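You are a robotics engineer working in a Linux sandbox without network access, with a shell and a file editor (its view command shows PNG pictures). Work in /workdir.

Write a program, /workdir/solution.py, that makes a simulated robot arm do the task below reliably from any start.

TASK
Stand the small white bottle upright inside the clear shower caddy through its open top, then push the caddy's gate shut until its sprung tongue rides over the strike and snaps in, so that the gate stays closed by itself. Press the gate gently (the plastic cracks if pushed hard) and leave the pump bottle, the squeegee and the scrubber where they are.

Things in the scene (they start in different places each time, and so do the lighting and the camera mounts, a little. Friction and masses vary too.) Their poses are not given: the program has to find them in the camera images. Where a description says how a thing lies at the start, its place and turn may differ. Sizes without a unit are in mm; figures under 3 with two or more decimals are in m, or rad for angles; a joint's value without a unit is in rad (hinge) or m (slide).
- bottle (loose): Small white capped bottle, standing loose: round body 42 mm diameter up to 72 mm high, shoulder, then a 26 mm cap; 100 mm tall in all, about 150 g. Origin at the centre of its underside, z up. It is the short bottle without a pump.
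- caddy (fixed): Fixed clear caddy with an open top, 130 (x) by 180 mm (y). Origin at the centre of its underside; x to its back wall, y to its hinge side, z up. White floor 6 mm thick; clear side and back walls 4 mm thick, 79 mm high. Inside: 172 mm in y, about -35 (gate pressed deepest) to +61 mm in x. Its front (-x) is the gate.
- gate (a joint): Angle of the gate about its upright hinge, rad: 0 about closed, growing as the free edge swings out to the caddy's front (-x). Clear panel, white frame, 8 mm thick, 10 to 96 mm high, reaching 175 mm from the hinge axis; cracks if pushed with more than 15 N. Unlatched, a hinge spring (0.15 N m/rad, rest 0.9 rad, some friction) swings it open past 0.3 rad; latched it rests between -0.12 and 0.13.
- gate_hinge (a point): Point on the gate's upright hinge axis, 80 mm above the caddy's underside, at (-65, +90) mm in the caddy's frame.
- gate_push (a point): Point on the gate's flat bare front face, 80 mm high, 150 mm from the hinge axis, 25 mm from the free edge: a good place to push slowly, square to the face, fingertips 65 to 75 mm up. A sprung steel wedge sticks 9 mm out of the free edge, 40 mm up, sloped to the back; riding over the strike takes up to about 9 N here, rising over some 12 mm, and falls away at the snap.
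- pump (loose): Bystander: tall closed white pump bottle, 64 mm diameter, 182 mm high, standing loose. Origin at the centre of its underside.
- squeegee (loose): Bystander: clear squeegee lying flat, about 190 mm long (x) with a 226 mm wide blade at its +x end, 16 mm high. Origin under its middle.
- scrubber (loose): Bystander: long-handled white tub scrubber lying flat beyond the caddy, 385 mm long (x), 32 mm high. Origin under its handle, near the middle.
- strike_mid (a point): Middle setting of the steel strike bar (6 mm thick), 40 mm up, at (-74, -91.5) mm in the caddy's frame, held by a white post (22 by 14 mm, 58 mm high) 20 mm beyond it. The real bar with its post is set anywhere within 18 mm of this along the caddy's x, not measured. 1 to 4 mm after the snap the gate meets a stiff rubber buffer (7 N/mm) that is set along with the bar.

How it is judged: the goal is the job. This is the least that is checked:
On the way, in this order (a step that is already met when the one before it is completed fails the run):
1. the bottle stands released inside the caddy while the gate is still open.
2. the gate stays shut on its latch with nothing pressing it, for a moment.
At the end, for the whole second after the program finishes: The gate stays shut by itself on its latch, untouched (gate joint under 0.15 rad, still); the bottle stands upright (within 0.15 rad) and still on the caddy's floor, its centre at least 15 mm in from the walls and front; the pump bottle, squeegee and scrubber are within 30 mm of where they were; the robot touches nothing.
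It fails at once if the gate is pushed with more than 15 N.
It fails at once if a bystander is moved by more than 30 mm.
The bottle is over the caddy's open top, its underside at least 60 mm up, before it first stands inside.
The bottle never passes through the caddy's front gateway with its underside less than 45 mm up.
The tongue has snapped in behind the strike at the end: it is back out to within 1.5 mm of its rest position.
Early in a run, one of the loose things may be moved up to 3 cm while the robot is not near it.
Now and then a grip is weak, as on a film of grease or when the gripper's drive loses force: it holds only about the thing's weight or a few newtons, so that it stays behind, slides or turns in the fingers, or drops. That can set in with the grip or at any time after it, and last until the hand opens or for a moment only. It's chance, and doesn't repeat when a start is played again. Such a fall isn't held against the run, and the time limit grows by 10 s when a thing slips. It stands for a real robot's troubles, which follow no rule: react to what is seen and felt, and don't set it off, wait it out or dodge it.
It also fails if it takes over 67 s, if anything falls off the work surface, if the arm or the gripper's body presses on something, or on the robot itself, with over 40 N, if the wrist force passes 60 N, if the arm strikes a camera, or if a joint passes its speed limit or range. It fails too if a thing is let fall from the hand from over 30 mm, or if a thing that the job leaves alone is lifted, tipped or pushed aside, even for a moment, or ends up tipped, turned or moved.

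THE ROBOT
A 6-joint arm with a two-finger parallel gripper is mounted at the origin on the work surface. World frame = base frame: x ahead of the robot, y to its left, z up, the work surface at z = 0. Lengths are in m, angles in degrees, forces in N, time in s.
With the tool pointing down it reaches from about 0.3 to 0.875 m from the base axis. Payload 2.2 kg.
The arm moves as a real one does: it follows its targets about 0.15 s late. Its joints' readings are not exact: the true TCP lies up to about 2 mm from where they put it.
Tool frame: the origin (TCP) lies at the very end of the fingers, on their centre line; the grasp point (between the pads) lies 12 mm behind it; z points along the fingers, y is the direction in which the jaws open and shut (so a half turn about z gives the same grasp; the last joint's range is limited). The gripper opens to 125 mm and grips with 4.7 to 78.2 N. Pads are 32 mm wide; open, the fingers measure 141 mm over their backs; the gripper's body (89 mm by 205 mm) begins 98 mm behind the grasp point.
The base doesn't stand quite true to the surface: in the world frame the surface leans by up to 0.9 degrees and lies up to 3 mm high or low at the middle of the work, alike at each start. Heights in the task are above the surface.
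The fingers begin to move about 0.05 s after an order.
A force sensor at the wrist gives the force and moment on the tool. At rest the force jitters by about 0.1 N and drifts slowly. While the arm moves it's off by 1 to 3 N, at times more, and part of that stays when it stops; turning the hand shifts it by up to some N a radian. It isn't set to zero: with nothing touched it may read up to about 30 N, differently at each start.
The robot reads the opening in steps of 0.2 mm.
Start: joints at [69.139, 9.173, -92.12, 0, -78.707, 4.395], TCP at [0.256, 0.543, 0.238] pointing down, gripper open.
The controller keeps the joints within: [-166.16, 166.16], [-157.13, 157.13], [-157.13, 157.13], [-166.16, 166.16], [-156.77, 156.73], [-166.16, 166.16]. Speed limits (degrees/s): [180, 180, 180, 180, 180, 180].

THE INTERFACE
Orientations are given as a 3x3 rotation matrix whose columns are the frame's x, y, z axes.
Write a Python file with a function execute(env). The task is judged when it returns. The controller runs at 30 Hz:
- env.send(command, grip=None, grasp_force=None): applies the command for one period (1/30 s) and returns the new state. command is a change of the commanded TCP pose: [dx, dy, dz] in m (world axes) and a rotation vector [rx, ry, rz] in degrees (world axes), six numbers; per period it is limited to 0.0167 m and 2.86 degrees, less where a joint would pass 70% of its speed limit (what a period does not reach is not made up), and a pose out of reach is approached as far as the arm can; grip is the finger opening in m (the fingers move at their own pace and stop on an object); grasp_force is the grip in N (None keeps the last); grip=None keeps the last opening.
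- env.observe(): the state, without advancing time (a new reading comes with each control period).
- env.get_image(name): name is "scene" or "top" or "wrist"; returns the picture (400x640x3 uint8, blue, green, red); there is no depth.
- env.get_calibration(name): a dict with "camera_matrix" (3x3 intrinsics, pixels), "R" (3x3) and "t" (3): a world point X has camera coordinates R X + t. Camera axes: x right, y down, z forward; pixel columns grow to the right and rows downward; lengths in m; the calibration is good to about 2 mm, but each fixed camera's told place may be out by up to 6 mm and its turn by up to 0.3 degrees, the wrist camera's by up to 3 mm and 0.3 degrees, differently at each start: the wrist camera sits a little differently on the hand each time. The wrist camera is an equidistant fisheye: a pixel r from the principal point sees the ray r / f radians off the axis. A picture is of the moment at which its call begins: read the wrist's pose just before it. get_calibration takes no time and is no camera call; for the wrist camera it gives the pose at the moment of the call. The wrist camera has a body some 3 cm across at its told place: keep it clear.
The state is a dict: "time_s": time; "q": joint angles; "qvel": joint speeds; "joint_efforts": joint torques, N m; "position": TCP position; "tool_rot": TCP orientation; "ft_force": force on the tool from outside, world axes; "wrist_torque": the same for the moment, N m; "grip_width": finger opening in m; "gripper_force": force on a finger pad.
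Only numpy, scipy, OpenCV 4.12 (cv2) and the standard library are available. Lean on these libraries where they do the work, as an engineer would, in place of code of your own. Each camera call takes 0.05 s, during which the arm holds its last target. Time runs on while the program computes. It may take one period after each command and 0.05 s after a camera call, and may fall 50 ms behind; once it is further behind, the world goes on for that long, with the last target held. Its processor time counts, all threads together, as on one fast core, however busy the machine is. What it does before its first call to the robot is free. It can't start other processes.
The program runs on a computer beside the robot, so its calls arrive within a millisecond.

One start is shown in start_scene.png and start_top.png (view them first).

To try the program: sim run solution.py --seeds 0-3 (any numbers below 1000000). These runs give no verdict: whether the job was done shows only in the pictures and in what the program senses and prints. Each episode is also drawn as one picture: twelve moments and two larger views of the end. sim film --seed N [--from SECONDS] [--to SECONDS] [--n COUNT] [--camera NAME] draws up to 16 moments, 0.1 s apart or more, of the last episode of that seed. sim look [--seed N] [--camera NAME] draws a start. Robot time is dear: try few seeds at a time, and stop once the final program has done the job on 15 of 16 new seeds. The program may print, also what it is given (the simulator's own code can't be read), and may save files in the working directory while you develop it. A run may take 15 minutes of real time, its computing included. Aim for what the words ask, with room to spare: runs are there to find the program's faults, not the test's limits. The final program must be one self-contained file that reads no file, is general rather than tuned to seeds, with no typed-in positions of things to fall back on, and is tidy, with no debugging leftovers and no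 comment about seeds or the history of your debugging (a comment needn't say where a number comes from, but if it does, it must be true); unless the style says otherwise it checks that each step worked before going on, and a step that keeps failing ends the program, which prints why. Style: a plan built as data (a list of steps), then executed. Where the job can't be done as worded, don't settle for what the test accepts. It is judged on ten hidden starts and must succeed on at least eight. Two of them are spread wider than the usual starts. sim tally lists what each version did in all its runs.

View /workdir/start_scene.png

View /workdir/start_top.png

```bash
cd /workdir; ls -la; sim --help; sim run --help; sim look --help; sim film --help; nproc; python3 -c "import cv2,scipy,sys;print(cv2.__version__,scipy.__version__,sys.version)"
```

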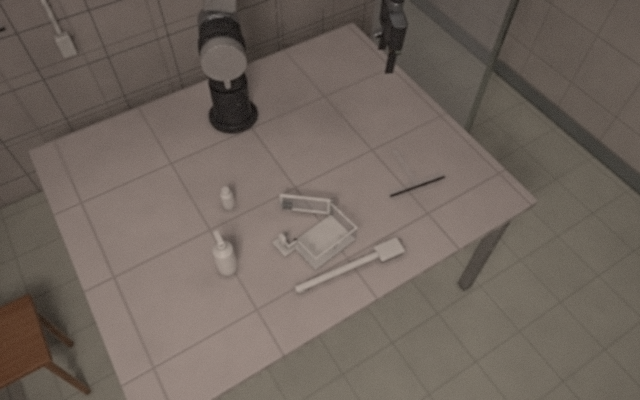

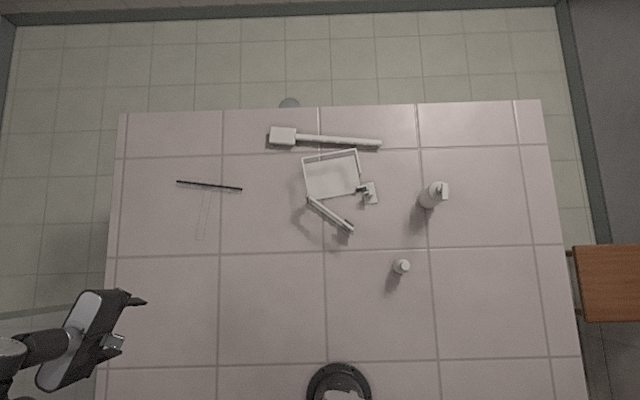

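```text
total 644
drwxr-xr-x  3 agent agent   4096 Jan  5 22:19 .
drwxr-xr-x 23 root  root    4096 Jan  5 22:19 ..
drwxr-xr-x  2 agent agent   4096 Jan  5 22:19 pics
-rw-r--r--  1 agent agent 313187 Jan  1  1970 start_scene.png
-rw-r--r--  1 agent agent 329567 Jan  1  1970 start_top.png
usage: sim [-h] {run,look,film,tally} ...

positional arguments:
  {run,look,film,tally}

options:
  -h, --help            show this help message and exit
usage: sim run [-h] [--seeds SEEDS] [--film] program

positional arguments:
  program

options:
  -h, --help     show this help message and exit
  --seeds SEEDS
  --film
usage: sim look [-h] [--seed SEED] [--camera CAMERA]

options:
  -h, --help       show this help message and exit
  --seed SEED
  --camera CAMERA
usage: sim film [-h] [--seed SEED] [--from START] [--to STOP] [--n N]
                [--camera CAMERA]

options:
  -h, --help       show this help message and exit
  --seed SEED
  --from START
  --to STOP
  --n N
  --camera CAMERA
4
4.12.0 1.16.1 3.13.15 (main, Aug  5 2026, 12:25:43) [GCC 15.3.0]
```

```bash
cd /workdir; mkdir -p data; cat > probe.py <<'E'
import numpy as np, pickle, time, os
def execute(env):
    d={}
    for n in ["scene","top","wrist"]:
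        d[n]=(env.get_calibration(n),[env.get_image(n) for _ in range(3)])
        c=d[n][0]; print(n,np.round(c['camera_matrix'],1).tolist(),np.round(c['R'],3).tolist(),-np.array(c['R']).T@c['t'], c.keys())
    d['s']=env.observe(); print(d['s'])
    pickle.dump(d,open('data/p%d.pkl'%len(os.listdir('data')),'wb'))
E
sim run probe.py --seeds 0; for s in 1 2 3 4 5 6; do sim look --seed $s --camera top; done; ls pics data; sim tally
```

```text
seed 0: ran (1.75 s)
  peaks (forces smoothed over 0.04 s; joint_speed as a share of its limit): {'wrist_N': 0.79, 'joint_speed': 0.0}
  printed:
    scene [[508.2, 0.0, 320.0], [0.0, 508.2, 201.6], [0.0, 0.0, 1.0]] [[0.555, 0.832, 0.013], [0.688, -0.45, -0.57], [-0.468, 0.326, -0.822]] [ 1.3907342  -0.52809011  1.50121128] dict_keys(['camera_matrix', 'R', 't'])
    top [[367.7, 0.0, 316.8], [0.0, 367.7, 196.9], [0.0, 0.0, 1.0]] [[0.011, -1.0, -0.008], [-0.983, -0.009, -0.184], [0.184, 0.009, -0.983]] [0.37248384 0.02844113 1.21246706] dict_keys(['camera_matrix', 'R', 't'])
    wrist [[309.7, 0.0, 322.4], [0.0, 309.7, 199.5], [0.0, 0.0, 1.0]] [[0.905, -0.426, -0.001], [-0.411, -0.872, 0.268], [-0.115, -0.242, -0.963]] [0.28907479 0.61457094 0.43254898] dict_keys(['camera_matrix', 'R', 't'])
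    {'time_s': 0.45, 'q': array([ 69.13782061,   9.54895401, -92.71066309,   0.1371476 ,
           -78.69838625,   4.39381869]), 'qvel': array([-0.02901088,  0.01971537, -0.11235549, -0.08483743, -0.09817803,
           -0.0103914 ]), 'joint_efforts': array([ 8.97138556e-02, -4.01433891e+01,  2.98289553e+01, -1.80060151e+00,
           -1.38034063e-01,  5.05106238e-03]), 'position': array([0.25303635, 0.53751604, 0.22897951]), 'tool_rot': array([[ 0.42703673,  0.90419757, -0.00814734],
           [ 0.90407727, -0.42711315, -0.01478693],
           [-0.01685014, -0.00105126, -0.99985747]]), 'ft_force': array([  3.83159193,   6.89091671, -12.82175163]), 'wrist_torque': array([ 0.14492072, -0.22057455, -0.08143214]), 'gripper_force': 0.0, 'grip_width': 0.12509499999999998}
1 run
picture: /workdir/pics/look_1.png
picture: /workdir/pics/look_2.png
picture: /workdir/pics/look_3.png
picture: /workdir/pics/look_4.png
picture: /workdir/pics/look_5.png
picture: /workdir/pics/look_6.png
data:
p0.pkl

pics:
look_1.png
look_2.png
look_3.png
look_4.png
look_5.png
look_6.png
version 1, probe.py: 1 runs, on seeds 0; peak wrist force 1 N, highest fall 0 mm, largest shift of a thing to be left alone 0 mm
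The program as it stands hasn't run.
```

```bash
cd /workdir; for s in 7 8 9 10 11 12; do sim look --seed $s --camera top; done; python3 -c "
import cv2,numpy as np
im=[cv2.imread(f'pics/look_{i}.png') for i in range(1,13)];print(im[0].shape)
cv2.imwrite('m.png',np.vstack([np.hstack(im[i:i+3]) for i in range(0,12,3)]))
a=cv2.imread('start_top.png')[110:300,250:470];b=cv2.imread('start_scene.png')[130:320,200:420]
cv2.imwrite('z.png',cv2.resize(np.hstack([a,b]),None,fx=4,fy=4,interpolation=cv2.INTER_CUBIC))
"
```

View /workdir/m.png

View /workdir/z.png

```text
picture: /workdir/pics/look_7.png
picture: /workdir/pics/look_8.png
picture: /workdir/pics/look_9.png
picture: /workdir/pics/look_10.png
picture: /workdir/pics/look_11.png
picture: /workdir/pics/look_12.png
(400, 640, 3)
```

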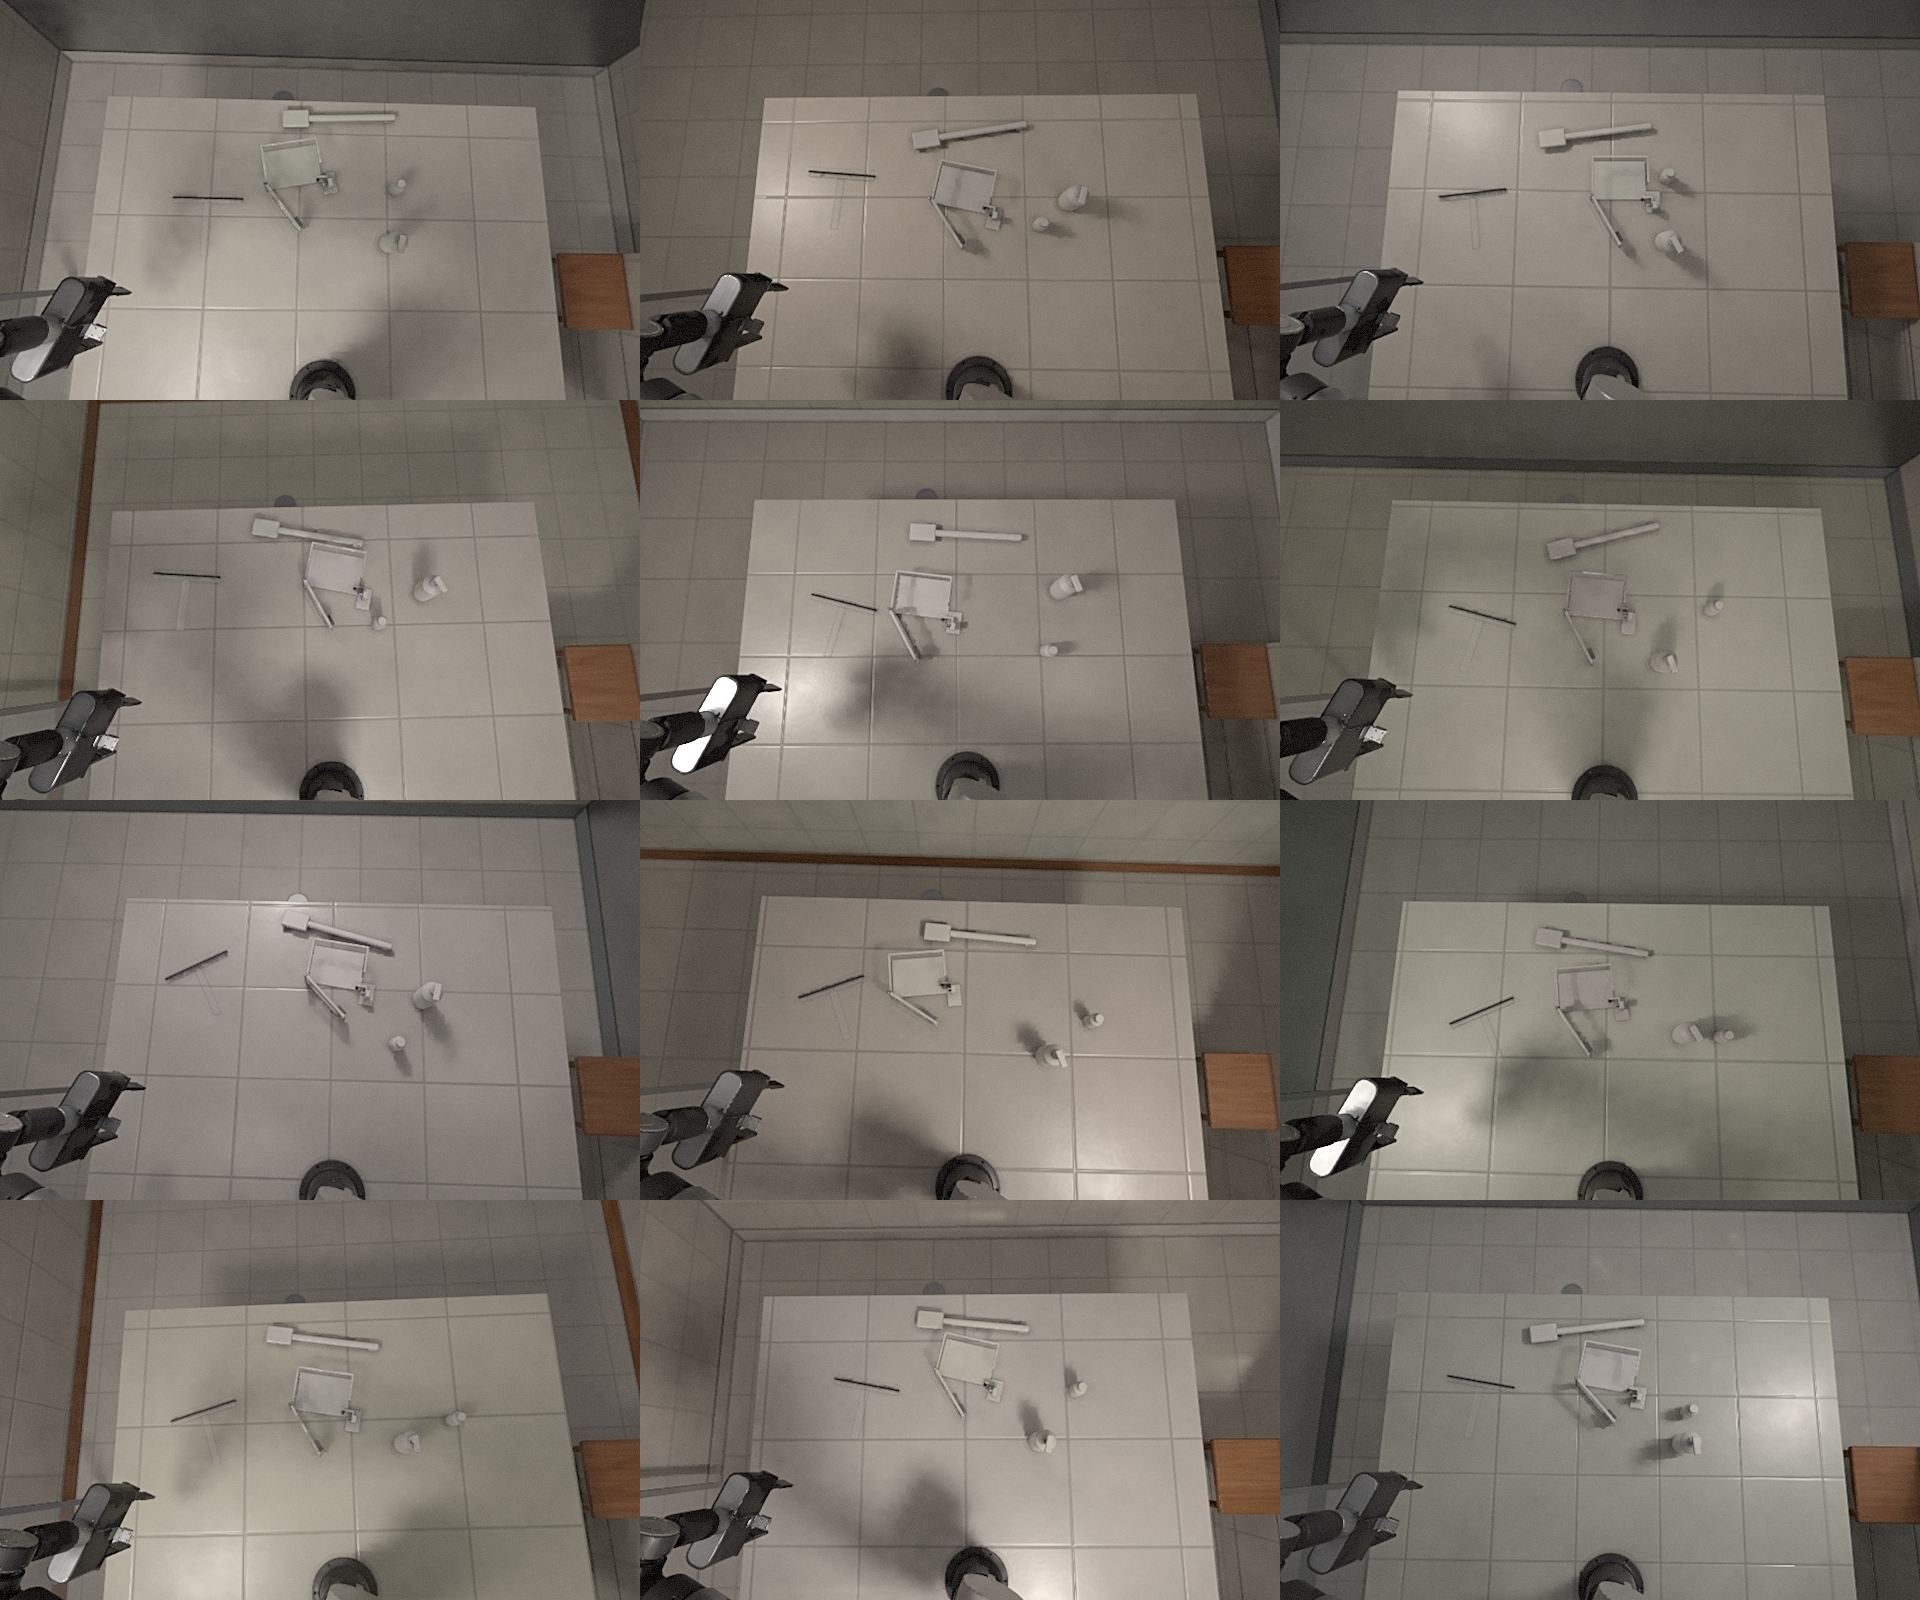

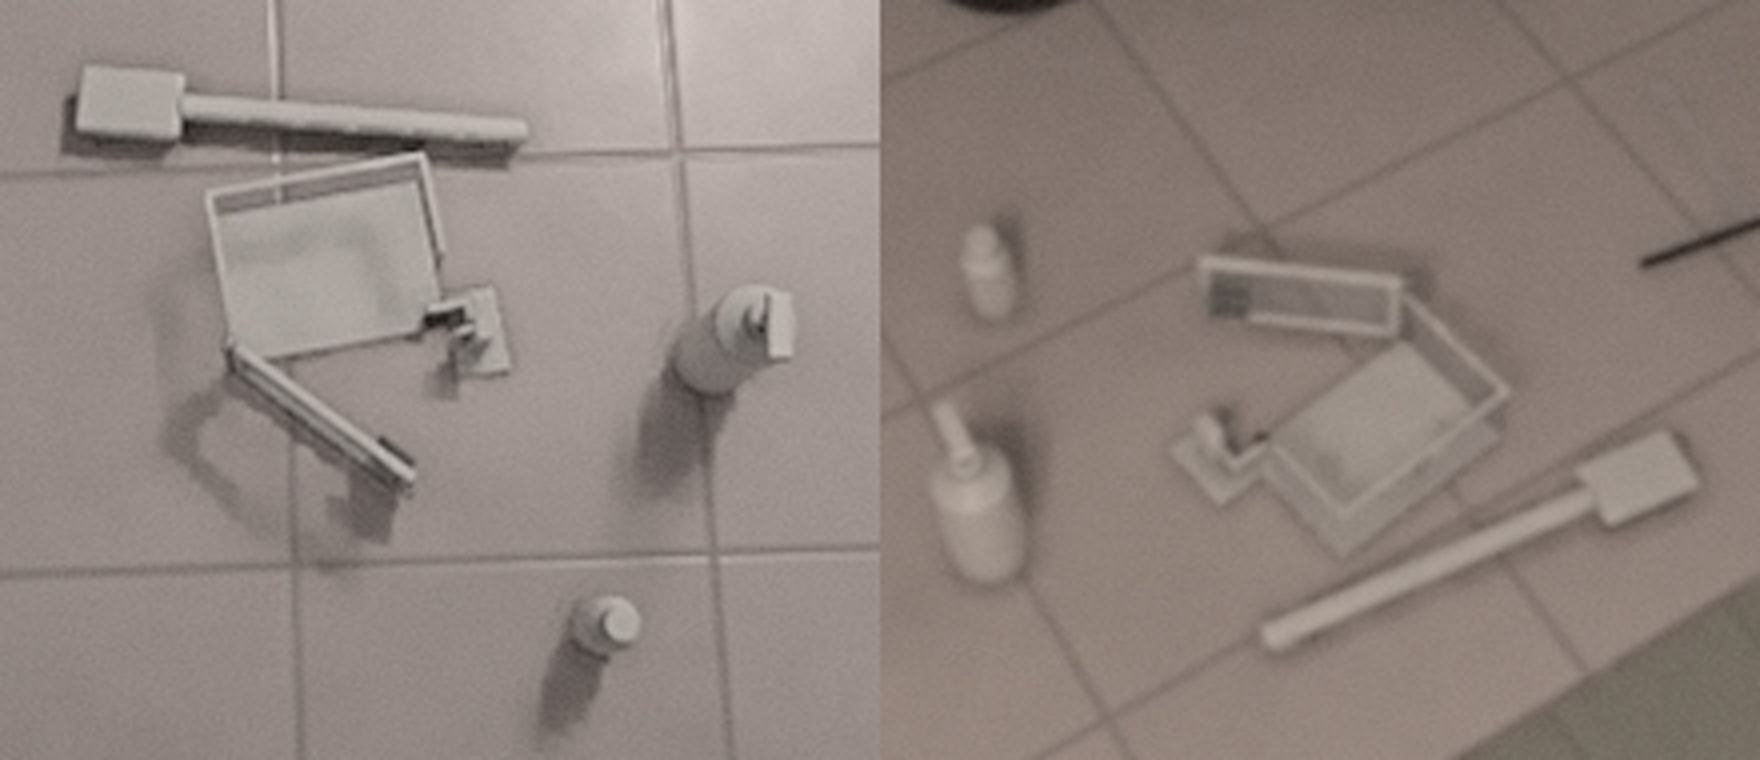

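```bash
cd /workdir; rm data/*; cat > probe.py <<'E'
import numpy as np, pickle, time, os
from scipy.spatial.transform import Rotation as Ro
def down(yaw):
    c,s=np.cos(yaw),np.sin(yaw); return np.array([[c,s,0],[s,-c,0],[0,0,-1.]])
def execute(env):
    views=[];log=[]
    def snap(n,k=1):
        for _ in range(k):
            c=env.get_calibration(n); views.append((n,c,env.get_image(n),env.observe()))
    s=env.observe(); cur=[s['position'].copy(),s['tool_rot'].copy()]
    def move(p,R,T,grip=None):
        n=int(T*30); dp=np.array(p)-cur[0]; dr=Ro.from_matrix(R@cur[1].T).as_rotvec(degrees=True)
        u=np.linspace(0,1,n+1); u=u*u*(3-2*u)
        for i,d in enumerate(np.diff(u)): log.append((cur[0]+dp*u[i+1],env.send(np.r_[dp*d,dr*d],grip=grip)))
        cur[0]=np.array(p);cur[1]=R
        for i in range(12): log.append((cur[0],env.send(np.zeros(6))))
        print(p,log[-1][1]['position'],log[-1][1]['q'].round(1),log[-1][1]['ft_force'].round(1))
    snap('top',3);snap('scene',3)
    move([.58,.05,.24],down(0),2.2);snap('wrist',2)
    move([.55,-.22,.24],down(0),1.2,0.0);snap('wrist',2);snap('top');snap('scene')
    key=int(abs(views[0][1]['t'][0])*1e6)
    print(key)
    pickle.dump((views,log),open('data/p%d.pkl'%key,'wb'))
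E
sim run probe.py --seeds 1-4; ls data pics
```

```text
seed 1: ran (6.1 s)
  peaks (forces smoothed over 0.04 s; joint_speed as a share of its limit): {'wrist_N': 1.87, 'joint_speed': 0.25}
  printed:
    [0.58, 0.05, 0.24] [0.58251794 0.05553284 0.24924036] [ 10.1   5.9 -94.6  -0.2 -78.6  10. ] [-4.1 -7.3 -3.8]
    [0.55, -0.22, 0.24] [ 0.55296443 -0.21427498  0.2492113 ] [-16.9   7.1 -93.3   0.2 -78.8 -17. ] [-3.8 -7.5 -3.7]
    21614
seed 2: ran (6.1 s)
  peaks (forces smoothed over 0.04 s; joint_speed as a share of its limit): {'wrist_N': 1.87, 'joint_speed': 0.25}
  printed:
    [0.58, 0.05, 0.24] [0.58254555 0.05552243 0.24925633] [ 10.1   5.9 -94.6  -0.2 -78.6  10. ] [ -2.   -3.9 -10.9]
    [0.55, -0.22, 0.24] [ 0.55298574 -0.21429337  0.24921579] [-16.9   7.1 -93.3   0.2 -78.8 -17. ] [ -1.6  -3.7 -10.7]
    66302
seed 3: ran (6.1 s)
  peaks (forces smoothed over 0.04 s; joint_speed as a share of its limit): {'wrist_N': 1.87, 'joint_speed': 0.25}
  printed:
    [0.58, 0.05, 0.24] [0.58254232 0.05553411 0.24927468] [ 10.1   5.9 -94.6  -0.2 -78.6  10. ] [ 3.8 -1.7 -0.2]
    [0.55, -0.22, 0.24] [ 0.55295309 -0.2142935   0.2492132 ] [-16.9   7.1 -93.3   0.2 -78.8 -17. ] [ 3.7 -1.8  0. ]
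    26051
seed 4: ran (6.1 s)
  peaks (forces smoothed over 0.04 s; joint_speed as a share of its limit): {'wrist_N': 1.87, 'joint_speed': 0.25}
  printed:
    [0.58, 0.05, 0.24] [0.58252655 0.05553753 0.24925186] [ 10.1   5.9 -94.6  -0.2 -78.6  10. ] [-8.6  3.  -2.8]
    [0.55, -0.22, 0.24] [ 0.55298648 -0.21430144  0.24922532] [-16.9   7.1 -93.3   0.2 -78.7 -17. ] [-8.7  2.9 -3.3]
    46527
seed 1 drawn, picture: /workdir/pics/film_5_1.png
seed 2 drawn, picture: /workdir/pics/film_5_2.png
seed 3 drawn, picture: /workdir/pics/film_5_3.png
seed 4 drawn, picture: /workdir/pics/film_5_4.png
4 run
data:
p21614.pkl
p26051.pkl
p46527.pkl
p66302.pkl

pics:
film_5_1.png
film_5_2.png
film_5_3.png
film_5_4.png
look_1.png
look_10.png
look_11.png
look_12.png
look_2.png
look_3.png
look_4.png
look_5.png
look_6.png
look_7.png
look_8.png
look_9.png
```

```bash
cd /workdir; mv data/p21614.pkl data/s1.pkl; mv data/p66302.pkl data/s2.pkl; mv data/p26051.pkl data/s3.pkl; mv data/p46527.pkl data/s4.pkl; python3 -c "
import cv2,numpy as np,pickle
np.set_printoptions(precision=4,suppress=True,linewidth=200)
rows=[]
for s in range(1,5):
    v,log=pickle.load(open(f'data/s{s}.pkl','rb'))
    rows.append(np.hstack([v[6][2],v[8][2],v[11][2]]))
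    for i in (0,3): print(-v[i][1]['R'].T@v[i][1]['t'],v[i][1]['camera_matrix'][0,0], (v[i][2].astype(float)-v[i+1][2]).std())
    c=v[6][1];st=v[6][3];print(st['tool_rot'].T@(-c['R'].T@c['t']-st['position']))
cv2.imwrite('m.png',np.vstack(rows))
for x in v[:6]: print(x[3]['time_s'],x[3]['position'])
for c,s in log[::3]: print(round(s['time_s'],2),c,s['position']-c,s['ft_force'].round(2),round(s['grip_width'],4),s['gripper_force'],s['tool_rot'][:,2])
"; python3 -c "import matplotlib"
```

View /workdir/m.png

View /workdir/pics/film_5_3.png

```text
[0.3719 0.0493 1.1945] 367.69663219933807 3.7865678843038237
[ 1.3749 -0.5073  1.5018] 508.21278594194587 3.253873017780969
[ 0.0815 -0.0005 -0.205 ]
[0.3697 0.0206 1.1955] 367.69663219933807 4.012593194023875
[ 1.3633 -0.5018  1.4959] 508.21278594194587 3.2844193270587363
[ 0.0816 -0.0005 -0.2049]
[0.3985 0.0168 1.2285] 367.69663219933807 3.8561455839538454
[ 1.3803 -0.502   1.4966] 508.21278594194587 3.233524788179437
[ 0.0815 -0.0005 -0.2049]
[0.3885 0.0199 1.2181] 367.69663219933807 3.9353475069433457
[ 1.4038 -0.5113  1.4909] 508.21278594194587 3.1879846644301932
[ 0.0815 -0.0005 -0.2049]
0.05 [0.253  0.5374 0.2289]
0.1 [0.2531 0.5375 0.2289]
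0.15 [0.2531 0.5378 0.2294]
0.2 [0.2531 0.5377 0.2292]
0.25 [0.2531 0.5375 0.2289]
0.3 [0.2531 0.5376 0.229 ]
0.33 [0.2533 0.5375 0.2294] [-0.0002  0.0002 -0.0001] [-8.54 -1.02 -2.67] 0.1251 0.0 [-0.0079 -0.0142 -0.9999]
0.43 [0.2566 0.5327 0.2295] [-0.0035  0.0049 -0.0004] [-8.8  -0.3  -3.65] 0.1251 0.0 [-0.0081 -0.0144 -0.9999]
0.53 [0.2634 0.5225 0.2297] [-0.0078  0.0134  0.0022] [-9.16  0.24 -3.84] 0.1251 0.0 [-0.0064 -0.0101 -0.9999]
0.63 [0.2734 0.5076 0.23  ] [-0.0109  0.0215  0.0056] [-9.19 -0.17 -2.59] 0.1251 0.0 [-0.0029 -0.0049 -1.    ]
0.73 [0.2862 0.4885 0.2304] [-0.0141  0.028   0.0071] [-9.59 -0.78 -2.7 ] 0.1251 0.0 [-0.0012 -0.0023 -1.    ]
0.83 [0.3014 0.4657 0.2309] [-0.017   0.0334  0.0079] [-8.17  0.46 -2.49] 0.1251 0.0 [ 0.0003 -0.0006 -1.    ]
0.93 [0.3188 0.4398 0.2315] [-0.0198  0.038   0.0082] [-8.89  1.35 -3.79] 0.1251 0.0 [ 0.0012  0.0002 -1.    ]
1.03 [0.3379 0.4113 0.2321] [-0.0223  0.0419  0.0084] [-8.55  0.93 -3.04] 0.1251 0.0 [ 0.0021  0.0008 -1.    ]
1.13 [0.3583 0.3809 0.2328] [-0.0243  0.0451  0.0085] [-8.71  1.93 -3.15] 0.1251 0.0 [ 0.0032  0.0014 -1.    ]
1.23 [0.3797 0.3489 0.2335] [-0.0258  0.0476  0.0086] [-8.4  -0.57 -2.8 ] 0.1251 0.0 [ 0.0046  0.002  -1.    ]
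1.33 [0.4017 0.3161 0.2342] [-0.0266  0.0494  0.0087] [-7.98  0.61 -2.46] 0.1251 0.0 [ 0.0063  0.0028 -1.    ]
1.43 [0.424  0.2828 0.2349] [-0.0271  0.0505  0.0088] [-6.65  1.56 -3.21] 0.1251 0.0 [ 0.0081  0.0033 -1.    ]
1.53 [0.4461 0.2498 0.2356] [-0.027   0.0507  0.0089] [-9.37 -0.65 -4.5 ] 0.1251 0.0 [ 0.0099  0.0036 -0.9999]
1.63 [0.4678 0.2175 0.2364] [-0.0265  0.0499  0.0087] [-9.13  1.65 -1.99] 0.1251 0.0 [ 0.0115  0.0034 -0.9999]
1.73 [0.4886 0.1864 0.237 ] [-0.0268  0.0478  0.0079] [-8.57  0.59 -4.85] 0.1251 0.0 [ 0.0111  0.002  -0.9999]
1.83 [0.5081 0.1572 0.2377] [-0.0255  0.0455  0.0081] [-6.8   2.37 -2.54] 0.1251 0.0 [ 0.0122  0.0017 -0.9999]
1.93 [0.5261 0.1304 0.2382] [-0.0238  0.0423  0.0081] [-7.46  0.18 -2.83] 0.1251 0.0 [ 0.0127  0.001  -0.9999]
2.03 [0.5421 0.1065 0.2388] [-0.0214  0.0384  0.008 ] [-8.9   1.1  -2.23] 0.1251 0.0 [ 0.0133  0.0004 -0.9999]
2.13 [0.5558 0.0861 0.2392] [-0.0184  0.0338  0.0079] [-9.17  2.66 -1.83] 0.1251 0.0 [ 0.0142 -0.0001 -0.9999]
2.23 [0.5668 0.0698 0.2396] [-0.0147  0.0283  0.0078] [-8.36  2.19 -3.33] 0.1251 0.0 [ 0.0152 -0.0005 -0.9999]
2.33 [0.5747 0.058  0.2398] [-0.0109  0.022   0.0078] [-9.22  2.37 -3.71] 0.1251 0.0 [ 0.0154 -0.001  -0.9999]
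2.43 [0.5791 0.0513 0.24  ] [-0.0064  0.0151  0.0079] [-8.39  1.52 -3.17] 0.1251 0.0 [ 0.0152 -0.0015 -0.9999]
2.53 [0.58 0.05 0.24] [-0.0011  0.0083  0.0084] [-8.63  2.09 -2.81] 0.1251 0.0 [ 0.0158 -0.0016 -0.9999]
2.63 [0.58 0.05 0.24] [0.0014 0.0056 0.0087] [-8.47  2.54 -2.84] 0.1251 0.0 [ 0.0157 -0.0015 -0.9999]
2.73 [0.58 0.05 0.24] [0.0022 0.0054 0.0091] [-8.54  2.96 -2.86] 0.1251 0.0 [ 0.016  -0.0014 -0.9999]
2.83 [0.58 0.05 0.24] [0.0024 0.0055 0.0092] [-8.4   2.98 -2.94] 0.1251 0.0 [ 0.0162 -0.0014 -0.9999]
3.03 [0.5799 0.0494 0.24  ] [0.0028 0.0059 0.0092] [-8.9   2.9  -3.08] 0.1251 0.0 [ 0.0161 -0.0014 -0.9999]
3.13 [0.579  0.0407 0.24  ] [0.0038 0.0138 0.0092] [-9.07  4.48 -2.62] 0.1119 0.0 [ 0.016  -0.0011 -0.9999]
3.23 [0.577  0.0233 0.24  ] [0.0059 0.0253 0.0094] [-7.54  4.51 -3.61] 0.0863 0.0 [ 0.0167 -0.0005 -0.9999]
3.33 [ 0.5743 -0.0009  0.24  ] [0.0069 0.0349 0.0096] [-7.27  3.6  -2.6 ] 0.0589 0.0 [ 0.0164 -0.0009 -0.9999]
3.43 [ 0.5711 -0.0302  0.24  ] [0.0074 0.0421 0.0095] [-6.64  3.   -3.16] 0.0313 0.0 [ 0.0155 -0.0012 -0.9999]
3.53 [ 0.5675 -0.0626  0.24  ] [0.008  0.0472 0.0097] [-8.16  4.46 -2.96] 0.0063 0.0 [ 0.0154 -0.0013 -0.9999]
3.63 [ 0.5638 -0.0962  0.24  ] [0.0083 0.0498 0.0098] [-8.69  4.69 -3.84] 0.0008 0.0 [ 0.0153 -0.0016 -0.9999]
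3.73 [ 0.5601 -0.1293  0.24  ] [0.0082 0.0498 0.0098] [-6.3   2.87 -1.6 ] 0.0004 0.0 [ 0.0155 -0.0017 -0.9999]
3.83 [ 0.5567 -0.1598  0.24  ] [0.0069 0.0473 0.0092] [-8.54  1.88 -3.07] 0.0004 0.0 [ 0.0144 -0.0018 -0.9999]
3.93 [ 0.5538 -0.1859  0.24  ] [0.0062 0.042  0.0091] [-8.7   2.43 -3.42] 0.0004 0.0 [ 0.0148 -0.002  -0.9999]
4.03 [ 0.5516 -0.2058  0.24  ] [0.0055 0.034  0.0091] [-8.61  1.17 -5.22] 0.0004 0.0 [ 0.0155 -0.0024 -0.9999]
4.13 [ 0.5503 -0.2176  0.24  ] [0.004  0.0235 0.0089] [-8.88  0.67 -4.45] 0.0004 0.0 [ 0.0151 -0.0025 -0.9999]
4.23 [ 0.55 -0.22  0.24] [0.0024 0.0112 0.0087] [-8.15  0.68 -3.69] 0.0004 0.0 [ 0.0147 -0.0024 -0.9999]
4.33 [ 0.55 -0.22  0.24] [0.0022 0.006  0.0087] [-8.54  2.33 -3.49] 0.0004 0.0 [ 0.0152 -0.0014 -0.9999]
4.43 [ 0.55 -0.22  0.24] [0.0027 0.0057 0.009 ] [-8.47  2.57 -2.98] 0.0004 0.0 [ 0.0159 -0.0008 -0.9999]
4.53 [ 0.55 -0.22  0.24] [0.0029 0.0057 0.0092] [-8.53  2.86 -3.19] 0.0004 0.0 [ 0.0161 -0.0008 -0.9999]
Traceback (most recent call last):
  File "<string>", line 1, in <module>
    import matplotlib
ModuleNotFoundError: No module named 'matplotlib'
```

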